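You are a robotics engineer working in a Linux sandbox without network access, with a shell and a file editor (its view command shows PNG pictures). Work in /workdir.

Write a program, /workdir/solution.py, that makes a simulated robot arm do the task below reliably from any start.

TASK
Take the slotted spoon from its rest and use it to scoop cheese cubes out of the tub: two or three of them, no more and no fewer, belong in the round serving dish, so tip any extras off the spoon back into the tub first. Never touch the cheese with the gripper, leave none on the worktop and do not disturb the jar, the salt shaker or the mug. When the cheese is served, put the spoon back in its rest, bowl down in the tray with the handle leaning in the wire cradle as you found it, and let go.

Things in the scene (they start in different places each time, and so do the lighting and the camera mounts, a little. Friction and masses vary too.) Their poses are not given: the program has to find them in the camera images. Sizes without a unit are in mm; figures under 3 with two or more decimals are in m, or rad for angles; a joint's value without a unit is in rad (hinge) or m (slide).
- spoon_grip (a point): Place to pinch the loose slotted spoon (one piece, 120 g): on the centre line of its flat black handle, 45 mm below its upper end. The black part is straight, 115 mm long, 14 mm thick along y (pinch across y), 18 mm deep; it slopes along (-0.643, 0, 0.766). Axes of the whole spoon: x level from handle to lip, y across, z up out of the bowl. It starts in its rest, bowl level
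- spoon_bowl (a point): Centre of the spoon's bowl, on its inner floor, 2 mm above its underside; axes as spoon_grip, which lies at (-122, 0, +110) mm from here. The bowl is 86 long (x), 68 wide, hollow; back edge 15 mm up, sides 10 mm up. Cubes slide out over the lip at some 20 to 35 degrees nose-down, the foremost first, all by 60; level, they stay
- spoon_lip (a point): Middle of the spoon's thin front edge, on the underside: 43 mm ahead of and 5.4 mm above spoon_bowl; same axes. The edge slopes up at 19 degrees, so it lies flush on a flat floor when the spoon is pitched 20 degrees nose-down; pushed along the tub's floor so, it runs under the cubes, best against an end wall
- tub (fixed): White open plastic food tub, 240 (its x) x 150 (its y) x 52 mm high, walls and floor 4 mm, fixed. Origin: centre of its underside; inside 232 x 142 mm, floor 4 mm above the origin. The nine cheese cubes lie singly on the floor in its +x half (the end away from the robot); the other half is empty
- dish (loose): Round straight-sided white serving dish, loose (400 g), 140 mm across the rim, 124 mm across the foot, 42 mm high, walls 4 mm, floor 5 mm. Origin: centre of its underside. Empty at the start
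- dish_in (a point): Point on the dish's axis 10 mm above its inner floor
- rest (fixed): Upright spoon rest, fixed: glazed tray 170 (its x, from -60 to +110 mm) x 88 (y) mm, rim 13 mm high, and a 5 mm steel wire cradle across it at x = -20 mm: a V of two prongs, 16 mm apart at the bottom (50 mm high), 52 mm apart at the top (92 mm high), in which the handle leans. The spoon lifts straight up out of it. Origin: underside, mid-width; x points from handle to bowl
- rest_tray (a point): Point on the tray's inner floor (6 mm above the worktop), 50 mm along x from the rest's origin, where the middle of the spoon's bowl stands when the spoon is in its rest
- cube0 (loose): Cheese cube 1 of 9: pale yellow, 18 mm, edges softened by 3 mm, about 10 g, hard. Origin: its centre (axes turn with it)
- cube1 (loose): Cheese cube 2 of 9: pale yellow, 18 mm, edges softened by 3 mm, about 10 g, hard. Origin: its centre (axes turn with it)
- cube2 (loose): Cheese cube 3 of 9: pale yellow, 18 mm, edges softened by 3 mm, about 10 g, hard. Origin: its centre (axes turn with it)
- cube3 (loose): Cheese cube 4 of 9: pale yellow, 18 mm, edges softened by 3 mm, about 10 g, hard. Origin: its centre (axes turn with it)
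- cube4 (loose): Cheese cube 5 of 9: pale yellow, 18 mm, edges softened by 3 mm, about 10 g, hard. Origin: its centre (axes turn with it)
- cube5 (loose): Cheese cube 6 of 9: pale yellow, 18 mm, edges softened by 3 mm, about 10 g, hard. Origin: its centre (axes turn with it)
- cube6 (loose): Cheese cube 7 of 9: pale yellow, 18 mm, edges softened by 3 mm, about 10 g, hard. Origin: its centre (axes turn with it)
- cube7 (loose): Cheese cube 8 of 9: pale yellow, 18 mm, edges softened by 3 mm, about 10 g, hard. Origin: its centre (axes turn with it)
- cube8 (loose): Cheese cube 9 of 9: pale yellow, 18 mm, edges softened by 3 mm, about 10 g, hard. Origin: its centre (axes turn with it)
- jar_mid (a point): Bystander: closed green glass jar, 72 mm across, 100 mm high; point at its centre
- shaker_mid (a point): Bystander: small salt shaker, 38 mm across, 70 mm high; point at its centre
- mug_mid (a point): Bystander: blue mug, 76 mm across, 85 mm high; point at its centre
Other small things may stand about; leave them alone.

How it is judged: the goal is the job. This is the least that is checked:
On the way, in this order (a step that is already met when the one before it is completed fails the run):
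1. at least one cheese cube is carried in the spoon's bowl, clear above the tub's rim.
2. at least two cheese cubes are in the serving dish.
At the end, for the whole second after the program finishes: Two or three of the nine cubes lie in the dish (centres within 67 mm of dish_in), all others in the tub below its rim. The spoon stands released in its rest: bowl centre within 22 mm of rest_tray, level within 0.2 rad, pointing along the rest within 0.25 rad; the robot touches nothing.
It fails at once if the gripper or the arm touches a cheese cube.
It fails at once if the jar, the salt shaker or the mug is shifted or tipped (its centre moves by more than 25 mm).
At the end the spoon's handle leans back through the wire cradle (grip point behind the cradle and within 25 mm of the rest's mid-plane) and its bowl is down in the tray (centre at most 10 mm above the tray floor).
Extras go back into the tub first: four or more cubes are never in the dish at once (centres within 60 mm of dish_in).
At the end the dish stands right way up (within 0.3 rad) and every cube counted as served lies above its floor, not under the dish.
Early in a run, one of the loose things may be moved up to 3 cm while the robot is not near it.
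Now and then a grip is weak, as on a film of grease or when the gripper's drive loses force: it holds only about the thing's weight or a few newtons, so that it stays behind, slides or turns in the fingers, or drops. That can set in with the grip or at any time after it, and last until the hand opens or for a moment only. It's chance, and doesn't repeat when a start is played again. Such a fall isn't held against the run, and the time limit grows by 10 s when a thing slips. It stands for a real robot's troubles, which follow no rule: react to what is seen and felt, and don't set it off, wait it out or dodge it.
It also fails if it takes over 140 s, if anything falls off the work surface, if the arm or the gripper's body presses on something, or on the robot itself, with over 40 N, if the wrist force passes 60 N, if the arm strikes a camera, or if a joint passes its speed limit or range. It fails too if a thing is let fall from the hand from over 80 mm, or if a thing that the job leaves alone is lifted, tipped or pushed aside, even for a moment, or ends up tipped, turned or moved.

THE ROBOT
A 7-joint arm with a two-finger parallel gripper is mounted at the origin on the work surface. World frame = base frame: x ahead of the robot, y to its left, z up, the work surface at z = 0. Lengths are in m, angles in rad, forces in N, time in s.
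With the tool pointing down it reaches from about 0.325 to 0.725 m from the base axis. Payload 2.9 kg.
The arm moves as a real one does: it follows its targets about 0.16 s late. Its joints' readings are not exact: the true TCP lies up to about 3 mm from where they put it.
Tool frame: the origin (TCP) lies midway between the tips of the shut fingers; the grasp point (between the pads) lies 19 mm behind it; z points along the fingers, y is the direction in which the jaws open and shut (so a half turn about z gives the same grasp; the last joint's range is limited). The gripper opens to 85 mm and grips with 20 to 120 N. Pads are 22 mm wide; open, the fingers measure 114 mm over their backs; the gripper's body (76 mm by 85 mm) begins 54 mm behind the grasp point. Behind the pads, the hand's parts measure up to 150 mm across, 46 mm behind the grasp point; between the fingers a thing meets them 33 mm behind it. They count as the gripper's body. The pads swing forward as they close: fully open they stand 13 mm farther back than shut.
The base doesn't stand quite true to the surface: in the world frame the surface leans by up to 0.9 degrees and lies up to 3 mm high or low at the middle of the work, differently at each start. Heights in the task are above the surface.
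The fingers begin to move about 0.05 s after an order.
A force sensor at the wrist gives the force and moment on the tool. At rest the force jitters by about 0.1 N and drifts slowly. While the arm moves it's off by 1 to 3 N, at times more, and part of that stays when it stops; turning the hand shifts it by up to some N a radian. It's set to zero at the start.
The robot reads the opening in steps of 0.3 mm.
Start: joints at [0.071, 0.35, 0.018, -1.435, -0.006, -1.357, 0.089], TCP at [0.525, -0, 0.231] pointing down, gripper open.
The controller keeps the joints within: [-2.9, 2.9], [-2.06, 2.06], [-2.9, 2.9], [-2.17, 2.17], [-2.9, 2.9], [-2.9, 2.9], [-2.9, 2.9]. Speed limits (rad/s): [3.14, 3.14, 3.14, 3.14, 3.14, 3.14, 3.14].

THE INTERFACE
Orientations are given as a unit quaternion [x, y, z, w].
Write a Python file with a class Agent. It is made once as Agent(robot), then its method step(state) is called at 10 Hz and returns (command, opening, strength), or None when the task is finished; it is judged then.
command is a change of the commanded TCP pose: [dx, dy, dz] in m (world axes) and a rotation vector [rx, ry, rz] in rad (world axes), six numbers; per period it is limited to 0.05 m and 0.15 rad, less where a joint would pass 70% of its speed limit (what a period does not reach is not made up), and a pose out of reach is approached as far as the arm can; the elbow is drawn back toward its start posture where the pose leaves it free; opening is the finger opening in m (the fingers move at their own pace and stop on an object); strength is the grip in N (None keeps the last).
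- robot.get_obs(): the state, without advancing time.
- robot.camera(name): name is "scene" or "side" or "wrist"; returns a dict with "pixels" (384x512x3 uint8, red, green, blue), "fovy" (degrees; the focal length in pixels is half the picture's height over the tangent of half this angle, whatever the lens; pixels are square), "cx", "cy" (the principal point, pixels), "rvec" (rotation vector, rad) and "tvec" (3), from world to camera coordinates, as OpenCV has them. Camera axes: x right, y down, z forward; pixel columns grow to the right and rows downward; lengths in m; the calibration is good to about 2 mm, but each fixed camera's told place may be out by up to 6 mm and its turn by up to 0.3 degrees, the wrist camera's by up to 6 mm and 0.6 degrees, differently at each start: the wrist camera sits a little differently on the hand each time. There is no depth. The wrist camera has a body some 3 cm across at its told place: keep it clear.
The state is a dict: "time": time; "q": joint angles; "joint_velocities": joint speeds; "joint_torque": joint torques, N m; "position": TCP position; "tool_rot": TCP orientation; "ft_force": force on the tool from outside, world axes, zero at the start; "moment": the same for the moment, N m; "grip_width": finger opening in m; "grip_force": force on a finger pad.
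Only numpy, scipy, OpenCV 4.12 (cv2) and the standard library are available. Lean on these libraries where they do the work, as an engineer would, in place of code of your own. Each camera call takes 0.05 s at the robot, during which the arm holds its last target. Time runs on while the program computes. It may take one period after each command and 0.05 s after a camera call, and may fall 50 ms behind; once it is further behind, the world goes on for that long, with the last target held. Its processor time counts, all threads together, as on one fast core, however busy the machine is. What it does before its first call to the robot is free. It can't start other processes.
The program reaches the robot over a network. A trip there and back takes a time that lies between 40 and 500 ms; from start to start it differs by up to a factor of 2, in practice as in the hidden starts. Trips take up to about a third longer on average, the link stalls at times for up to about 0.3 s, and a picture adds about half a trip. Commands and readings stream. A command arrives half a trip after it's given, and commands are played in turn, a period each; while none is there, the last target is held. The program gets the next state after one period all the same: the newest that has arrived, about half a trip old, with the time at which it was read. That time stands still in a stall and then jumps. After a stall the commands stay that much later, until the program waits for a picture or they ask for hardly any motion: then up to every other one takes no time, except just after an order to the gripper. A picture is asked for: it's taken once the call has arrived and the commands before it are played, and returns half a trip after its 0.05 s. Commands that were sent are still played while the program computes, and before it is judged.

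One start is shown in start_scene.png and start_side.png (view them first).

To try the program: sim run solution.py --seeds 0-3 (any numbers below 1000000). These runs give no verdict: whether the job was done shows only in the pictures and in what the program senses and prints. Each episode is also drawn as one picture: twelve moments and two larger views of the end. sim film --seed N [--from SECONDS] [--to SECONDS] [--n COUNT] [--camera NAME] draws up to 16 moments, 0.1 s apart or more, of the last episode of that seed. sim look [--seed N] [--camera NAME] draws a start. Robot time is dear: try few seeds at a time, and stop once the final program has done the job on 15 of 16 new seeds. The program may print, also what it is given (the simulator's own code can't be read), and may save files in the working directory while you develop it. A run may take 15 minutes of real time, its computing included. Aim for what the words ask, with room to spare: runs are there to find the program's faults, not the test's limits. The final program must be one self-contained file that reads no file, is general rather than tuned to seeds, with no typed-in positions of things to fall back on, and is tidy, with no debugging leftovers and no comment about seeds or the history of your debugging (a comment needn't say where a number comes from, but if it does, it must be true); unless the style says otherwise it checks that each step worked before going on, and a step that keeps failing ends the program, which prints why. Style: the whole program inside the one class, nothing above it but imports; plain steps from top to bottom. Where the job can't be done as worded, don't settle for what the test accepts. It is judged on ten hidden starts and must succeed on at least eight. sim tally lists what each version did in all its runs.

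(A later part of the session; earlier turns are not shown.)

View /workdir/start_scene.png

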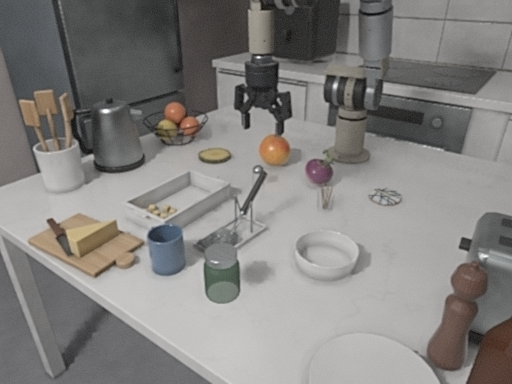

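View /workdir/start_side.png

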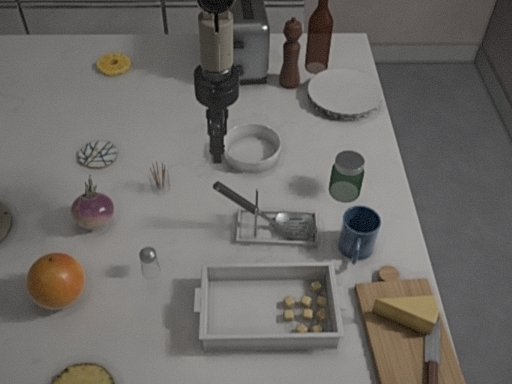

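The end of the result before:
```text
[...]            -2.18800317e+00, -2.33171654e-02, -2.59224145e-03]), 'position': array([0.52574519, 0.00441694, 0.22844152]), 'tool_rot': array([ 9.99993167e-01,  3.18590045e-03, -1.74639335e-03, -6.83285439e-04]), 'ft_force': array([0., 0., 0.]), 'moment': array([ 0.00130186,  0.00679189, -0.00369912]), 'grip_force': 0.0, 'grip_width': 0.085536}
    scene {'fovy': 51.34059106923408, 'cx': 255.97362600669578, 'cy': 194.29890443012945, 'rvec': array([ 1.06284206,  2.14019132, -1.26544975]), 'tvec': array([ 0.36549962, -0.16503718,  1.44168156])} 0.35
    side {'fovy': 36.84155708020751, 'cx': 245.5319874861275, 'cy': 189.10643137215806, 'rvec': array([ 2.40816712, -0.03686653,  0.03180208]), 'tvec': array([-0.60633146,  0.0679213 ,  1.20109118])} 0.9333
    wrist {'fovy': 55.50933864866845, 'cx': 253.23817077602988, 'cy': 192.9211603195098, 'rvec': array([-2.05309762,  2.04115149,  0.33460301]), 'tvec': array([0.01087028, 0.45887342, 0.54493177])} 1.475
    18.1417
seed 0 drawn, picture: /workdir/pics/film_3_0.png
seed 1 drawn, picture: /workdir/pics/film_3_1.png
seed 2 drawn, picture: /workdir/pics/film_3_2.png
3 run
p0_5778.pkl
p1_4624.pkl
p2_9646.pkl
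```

```bash
cd /workdir; cat > v.py <<'E'
import pickle,glob,cv2,numpy as np
from scipy.spatial.transform import Rotation as R
np.set_printoptions(precision=4,suppress=True,linewidth=150)
ims=[]
for f in sorted(glob.glob('data/p*.pkl')):
    log,shots=pickle.load(open(f,'rb'))
    row=[]
    for n,c,st in shots:
        Rc=R.from_rotvec(c['rvec']).as_matrix(); C=-Rc.T@c['tvec']
        if n=='wrist':
            Rt=R.from_quat(st['tool_rot']).as_matrix()
            print(n,Rt.T@(C-st['position']),R.from_matrix(Rt.T@Rc.T).as_rotvec(),st['position'],st['ft_force'],st['time'])
            row.append(c['pixels'][:,:,::-1])
        elif st['time']<2: print(n,C)
    print(Rt.T@Rc.T)
    ims.append(np.hstack([row[1],row[2],row[4],row[5]]))
cv2.imwrite('a.png',np.vstack(ims))
for s in log[:45]: print(s['time'],s['position'])
E
python3 v.py
```

View /workdir/a.png

View /workdir/pics/film_3_0.png

```text
scene [1.2599 0.5308 0.58  ]
side [ 0.5741 -0.7901  0.9141]
wrist [ 0.0819 -0.0088 -0.1428] [-0.2504 -0.2515  1.5568] [0.523  0.004  0.2261] [ 0.0578 -0.2436  0.4484] 1.4583
wrist [ 0.0817 -0.0089 -0.1424] [-0.2513 -0.2522  1.5567] [ 0.5019 -0.0043  0.365 ] [0.2799 0.0496 0.5301] 3.2667
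wrist [ 0.082  -0.0093 -0.1435] [-0.2483 -0.2522  1.5571] [0.5014 0.1746 0.3042] [-0.1307  0.0432  0.6651] 6.5083
wrist [ 0.0806 -0.0066 -0.1434] [-0.2485 -0.2518  1.5617] [ 0.5046 -0.1805  0.3049] [0.0323 0.7595 0.9622] 10.7583
wrist [ 0.0823 -0.0123 -0.1427] [-0.2496 -0.2523  1.5504] [ 0.4515 -0.0071  0.3057] [0.0201 0.2416 0.9667] 14.05
wrist [ 0.0821 -0.0094 -0.1429] [-0.2491 -0.2512  1.5554] [ 0.5022 -0.0046  0.3056] [-0.4491  0.1078  0.4832] 17.9417
[[ 0.0007 -0.9496 -0.3134]
 [ 1.      0.0011 -0.0012]
 [ 0.0015 -0.3134  0.9496]]
scene [1.2776 0.5359 0.5656]
side [ 0.5672 -0.7741  0.9455]
wrist [ 0.0818 -0.0089 -0.1428] [-0.2504 -0.2515  1.5568] [0.5258 0.0043 0.2285] [ 0.0241 -0.3386 -0.0213] 1.475
wrist [ 0.0819 -0.0089 -0.1426] [-0.2509 -0.2519  1.5567] [ 0.4993 -0.0044  0.3627] [ 0.1217 -0.4542 -0.0946] 3.3833
wrist [ 0.0809 -0.0089 -0.1418] [-0.2524 -0.2534  1.5568] [0.4989 0.1747 0.3022] [ 0.2427 -0.3334 -0.1218] 6.7583
wrist [ 0.0813 -0.0085 -0.1432] [-0.2483 -0.2518  1.5582] [ 0.5014 -0.1813  0.3023] [-0.0555 -0.2848  0.3527] 11.2167
wrist [ 0.0824 -0.0119 -0.1427] [-0.2497 -0.2518  1.5511] [ 0.4485 -0.0068  0.3031] [-0.1037 -0.1539  0.128 ] 14.6417
wrist [ 0.0822 -0.0095 -0.143 ] [-0.2488 -0.251   1.5551] [ 0.4994 -0.0048  0.303 ] [-0.0156  0.0326  0.0477] 18.9167
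[[ 0.001  -0.9497 -0.3132]
 [ 1.      0.0014 -0.0012]
 [ 0.0016 -0.3132  0.9497]]
scene [1.2691 0.5146 0.5257]
side [ 0.585  -0.7674  0.9331]
wrist [ 0.0819 -0.0088 -0.1429] [-0.2504 -0.2514  1.5569] [0.5225 0.0028 0.2258] [-0.0859  0.056   0.6774] 1.825
wrist [ 0.0816 -0.0093 -0.1421] [-0.2517 -0.2528  1.5558] [ 0.5025 -0.0024  0.3655] [0.1922 0.4473 0.5433] 4.0667
wrist [ 0.0821 -0.0092 -0.1434] [-0.2484 -0.2525  1.5576] [0.5019 0.176  0.3043] [0.0766 0.0508 1.0696] 8.0583
wrist [ 0.0815 -0.0095 -0.1432] [-0.2472 -0.2524  1.5566] [ 0.5037 -0.1826  0.3051] [0.1337 0.0344 0.9636] 12.9917
wrist [ 0.082  -0.0072 -0.1427] [-0.2508 -0.2515  1.5606] [ 0.4521 -0.0035  0.3059] [-0.2152 -0.0523  0.6769] 17.0667
wrist [ 0.0822 -0.0095 -0.143 ] [-0.249  -0.2511  1.5551] [ 0.5027 -0.0031  0.3058] [0.3769 0.2749 0.851 ] 21.85
[[ 0.0009 -0.9497 -0.3133]
 [ 1.      0.0014 -0.0011]
 [ 0.0015 -0.3133  0.9497]]
0.0 [0.5225 0.0028 0.2256]
2.0333 [0.5225 0.0028 0.2258]
2.1167 [0.5225 0.0028 0.2258]
2.2417 [0.5225 0.0028 0.2258]
2.3417 [0.5225 0.0028 0.2258]
2.3583 [0.5225 0.0028 0.2258]
2.4583 [0.5225 0.0027 0.2258]
2.65 [0.5225 0.0009 0.2379]
2.7417 [ 0.5218 -0.0003  0.2505]
2.825 [ 0.5193 -0.0014  0.2654]
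2.9083 [ 0.5163 -0.0018  0.2833]
3.0417 [ 0.5113 -0.0022  0.3146]
3.1333 [ 0.5076 -0.0022  0.3335]
3.2333 [ 0.5041 -0.0016  0.3491]
5.7583 [ 0.5025 -0.0029  0.3657]
5.825 [ 0.5025 -0.0029  0.3657]
5.925 [ 0.5025 -0.0028  0.3657]
6.05 [ 0.5025 -0.0028  0.3657]
6.15 [ 0.5025 -0.0028  0.3656]
6.25 [ 0.503  -0.003   0.3658]
6.35 [ 0.5043 -0.0027  0.3666]
6.4583 [0.5037 0.0056 0.3622]
6.5583 [0.5043 0.0256 0.3569]
6.6333 [0.5044 0.0405 0.3529]
6.7333 [0.5042 0.0618 0.3477]
6.8417 [0.5042 0.0871 0.3406]
6.9 [0.5041 0.1008 0.3364]
7.0 [0.5037 0.1243 0.3292]
7.1417 [0.503  0.1516 0.3204]
7.2417 [0.503  0.1622 0.3162]
9.675 [0.5025 0.1772 0.3057]
9.7583 [0.5025 0.1772 0.3057]
9.8583 [0.5025 0.1772 0.3057]
9.9917 [0.5025 0.1772 0.3057]
10.0667 [0.5025 0.1772 0.3057]
10.1667 [0.5026 0.1766 0.3057]
10.2917 [0.5032 0.1745 0.3056]
10.3833 [0.5042 0.1707 0.3056]
10.4833 [0.5042 0.1629 0.3055]
10.5583 [0.5037 0.156  0.3054]
10.6583 [0.5034 0.1422 0.3056]
10.7833 [0.5036 0.1206 0.3058]
10.825 [0.5036 0.1125 0.3059]
10.925 [0.5038 0.0914 0.306 ]
11.0667 [0.5039 0.0586 0.306 ]
```

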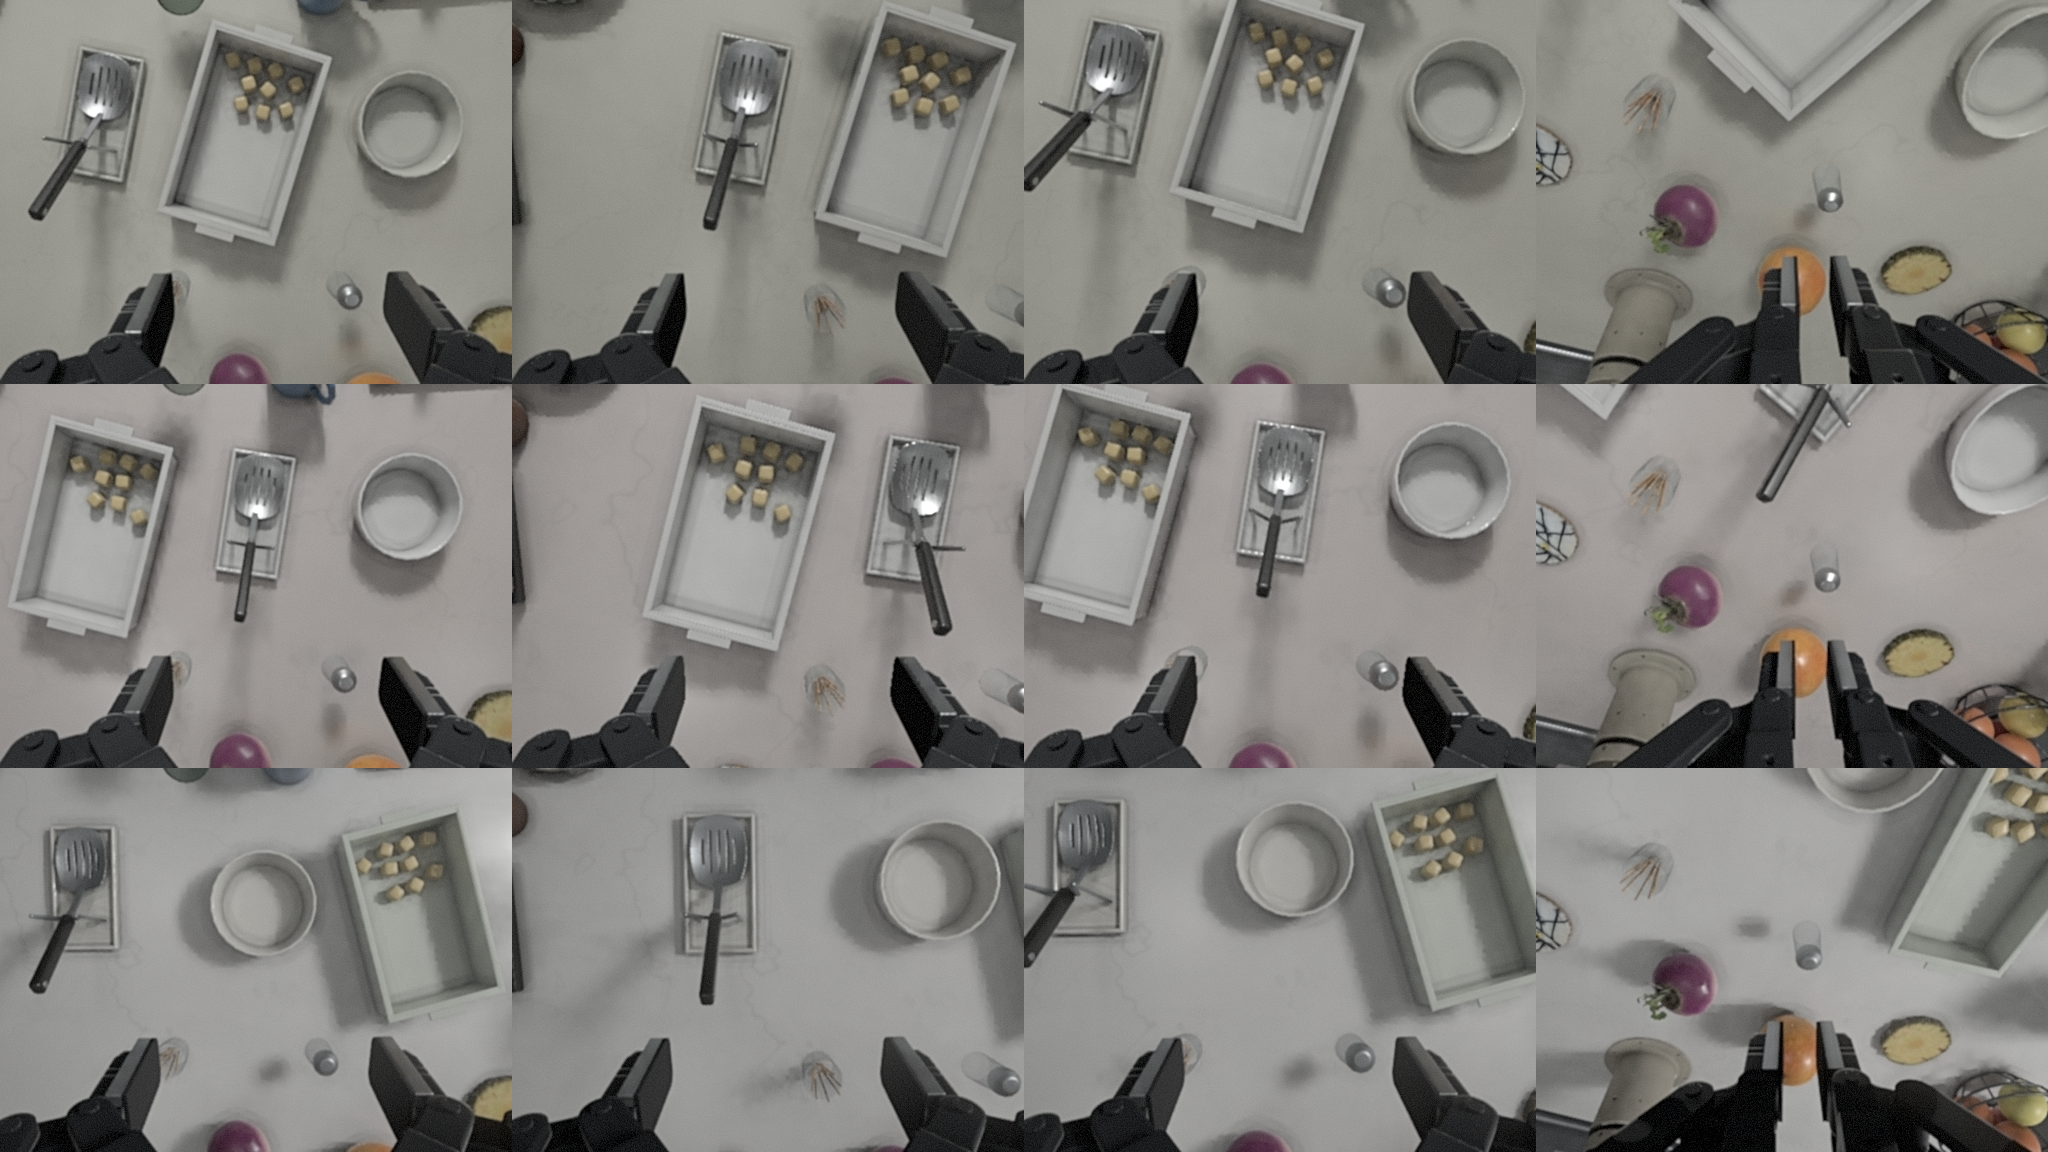

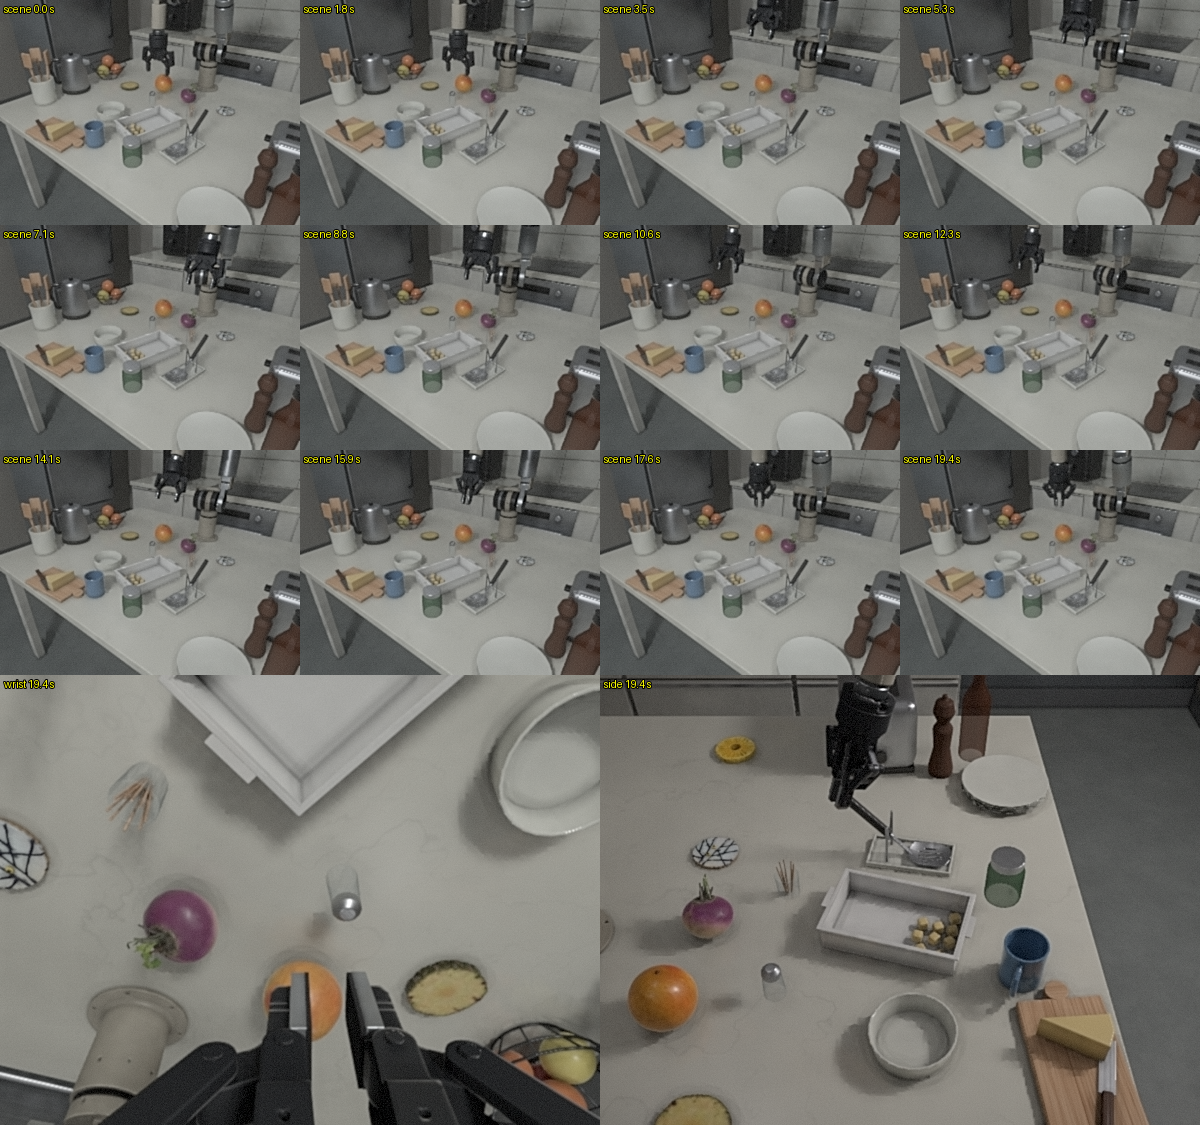

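```bash
cd /workdir; cat > v2.py <<'E'
import pickle,glob,cv2,numpy as np
ims=[]
for f in sorted(glob.glob('data/p*.pkl')):
    log,shots=pickle.load(open(f,'rb'))
    w=[c['pixels'][:,:,::-1] for n,c,st in shots if n=='wrist']
    ims.append(w)
up=lambda a,k=3:cv2.resize(a,None,fx=k,fy=k,interpolation=cv2.INTER_CUBIC)
cv2.imwrite('a.png',np.vstack([up(ims[0][2][:280,150:512],4),]))
cv2.imwrite('b.png',np.vstack([up(ims[2][1][:280],3),up(ims[1][0][150:],3)]))
E
python3 v2.py; python3 -c "import mujoco"
```

View /workdir/a.png

View /workdir/b.png

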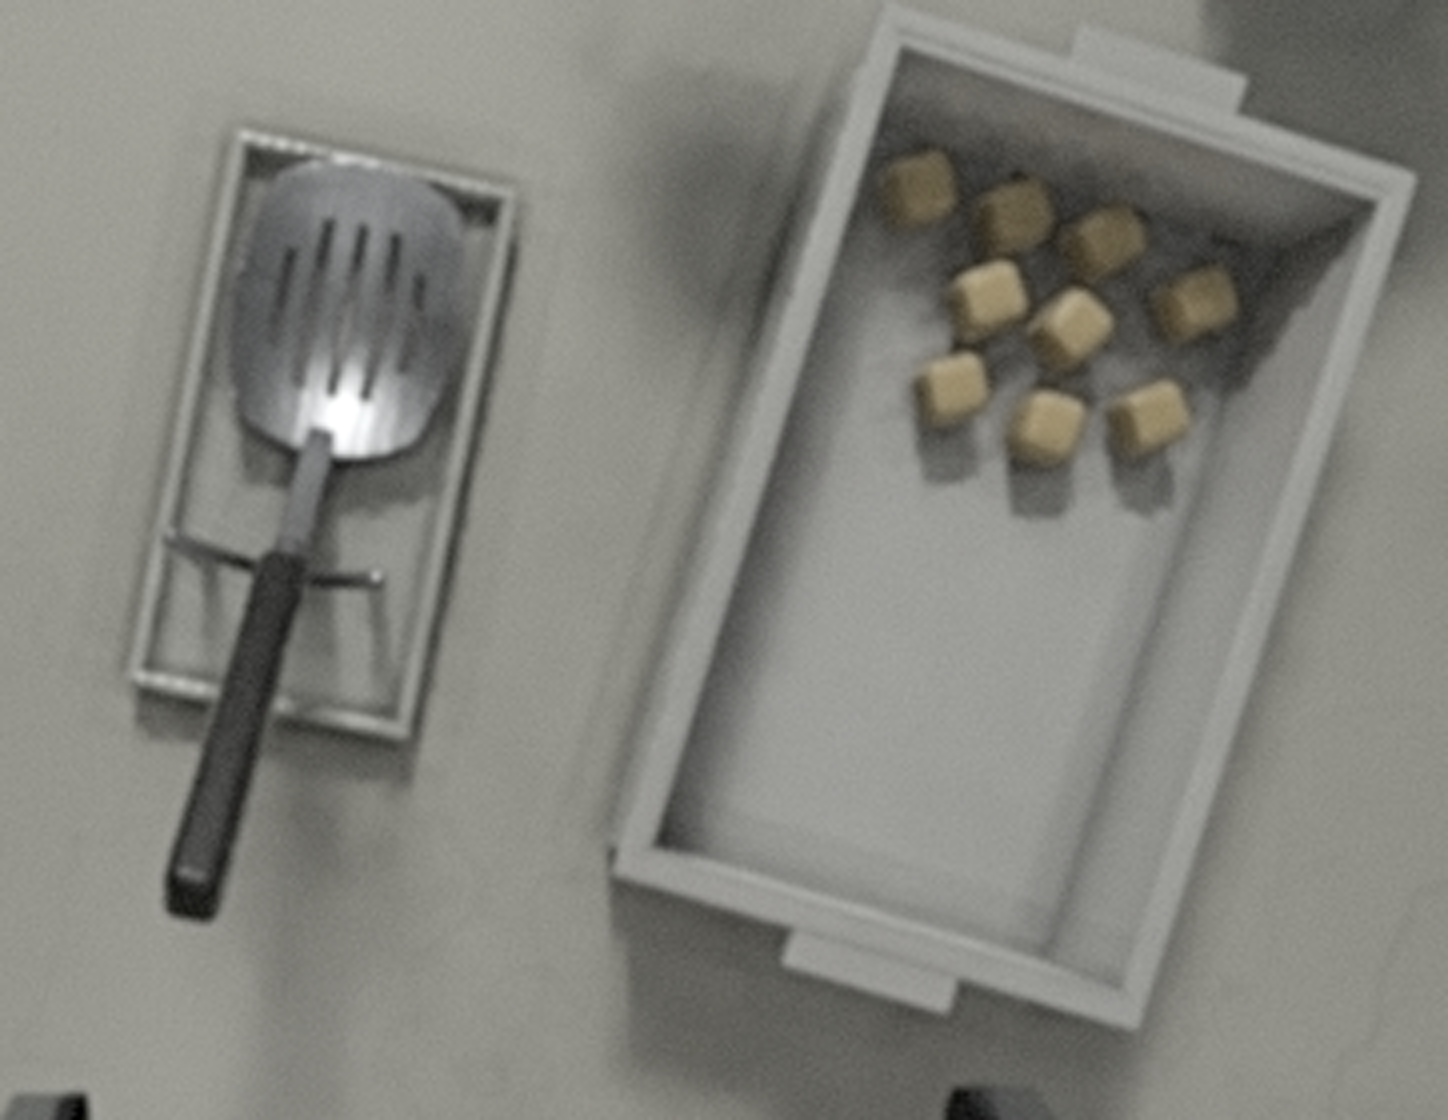

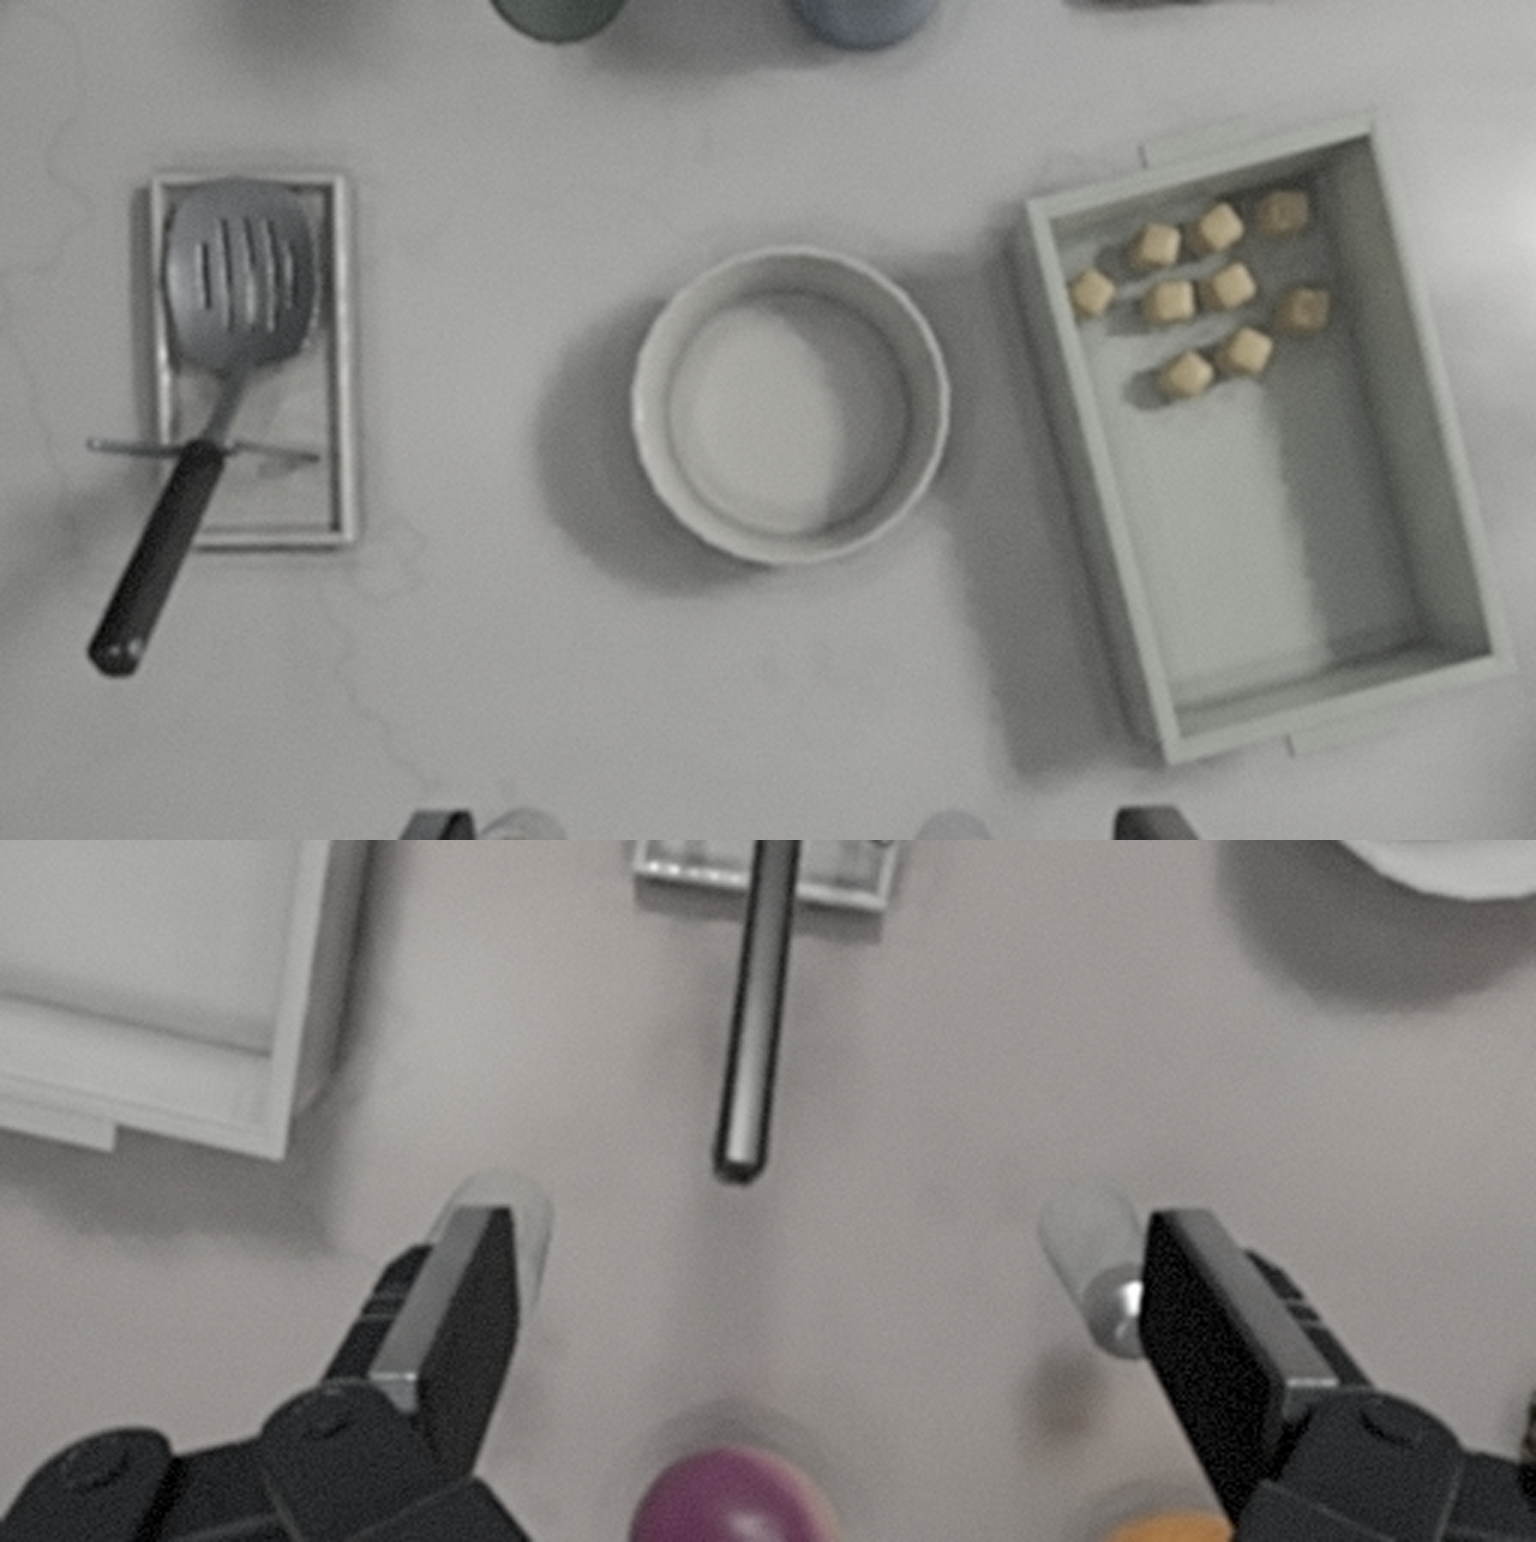

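```bash
cd /workdir; mkdir -p looks; for s in $(seq 0 29); do for c in side wrist; do f=$(sim look --seed $s --camera $c | awk '{print $2}'); cp $f looks/${c}_$s.png; done; done; python3 - <<'E'
import cv2,numpy as np
im=[cv2.imread(f'looks/side_{s}.png')[60:,110:430] for s in range(6,30)]
cv2.imwrite('a.png',np.vstack([np.hstack(im[i:i+6]) for i in range(0,24,6)]))
im=[cv2.imread(f'looks/wrist_{s}.png')[220:,80:460] for s in range(0,30)]
cv2.imwrite('b.png',np.vstack([np.hstack(im[i:i+5]) for i in range(0,30,5)]))
E
```

View /workdir/a.png

View /workdir/b.png

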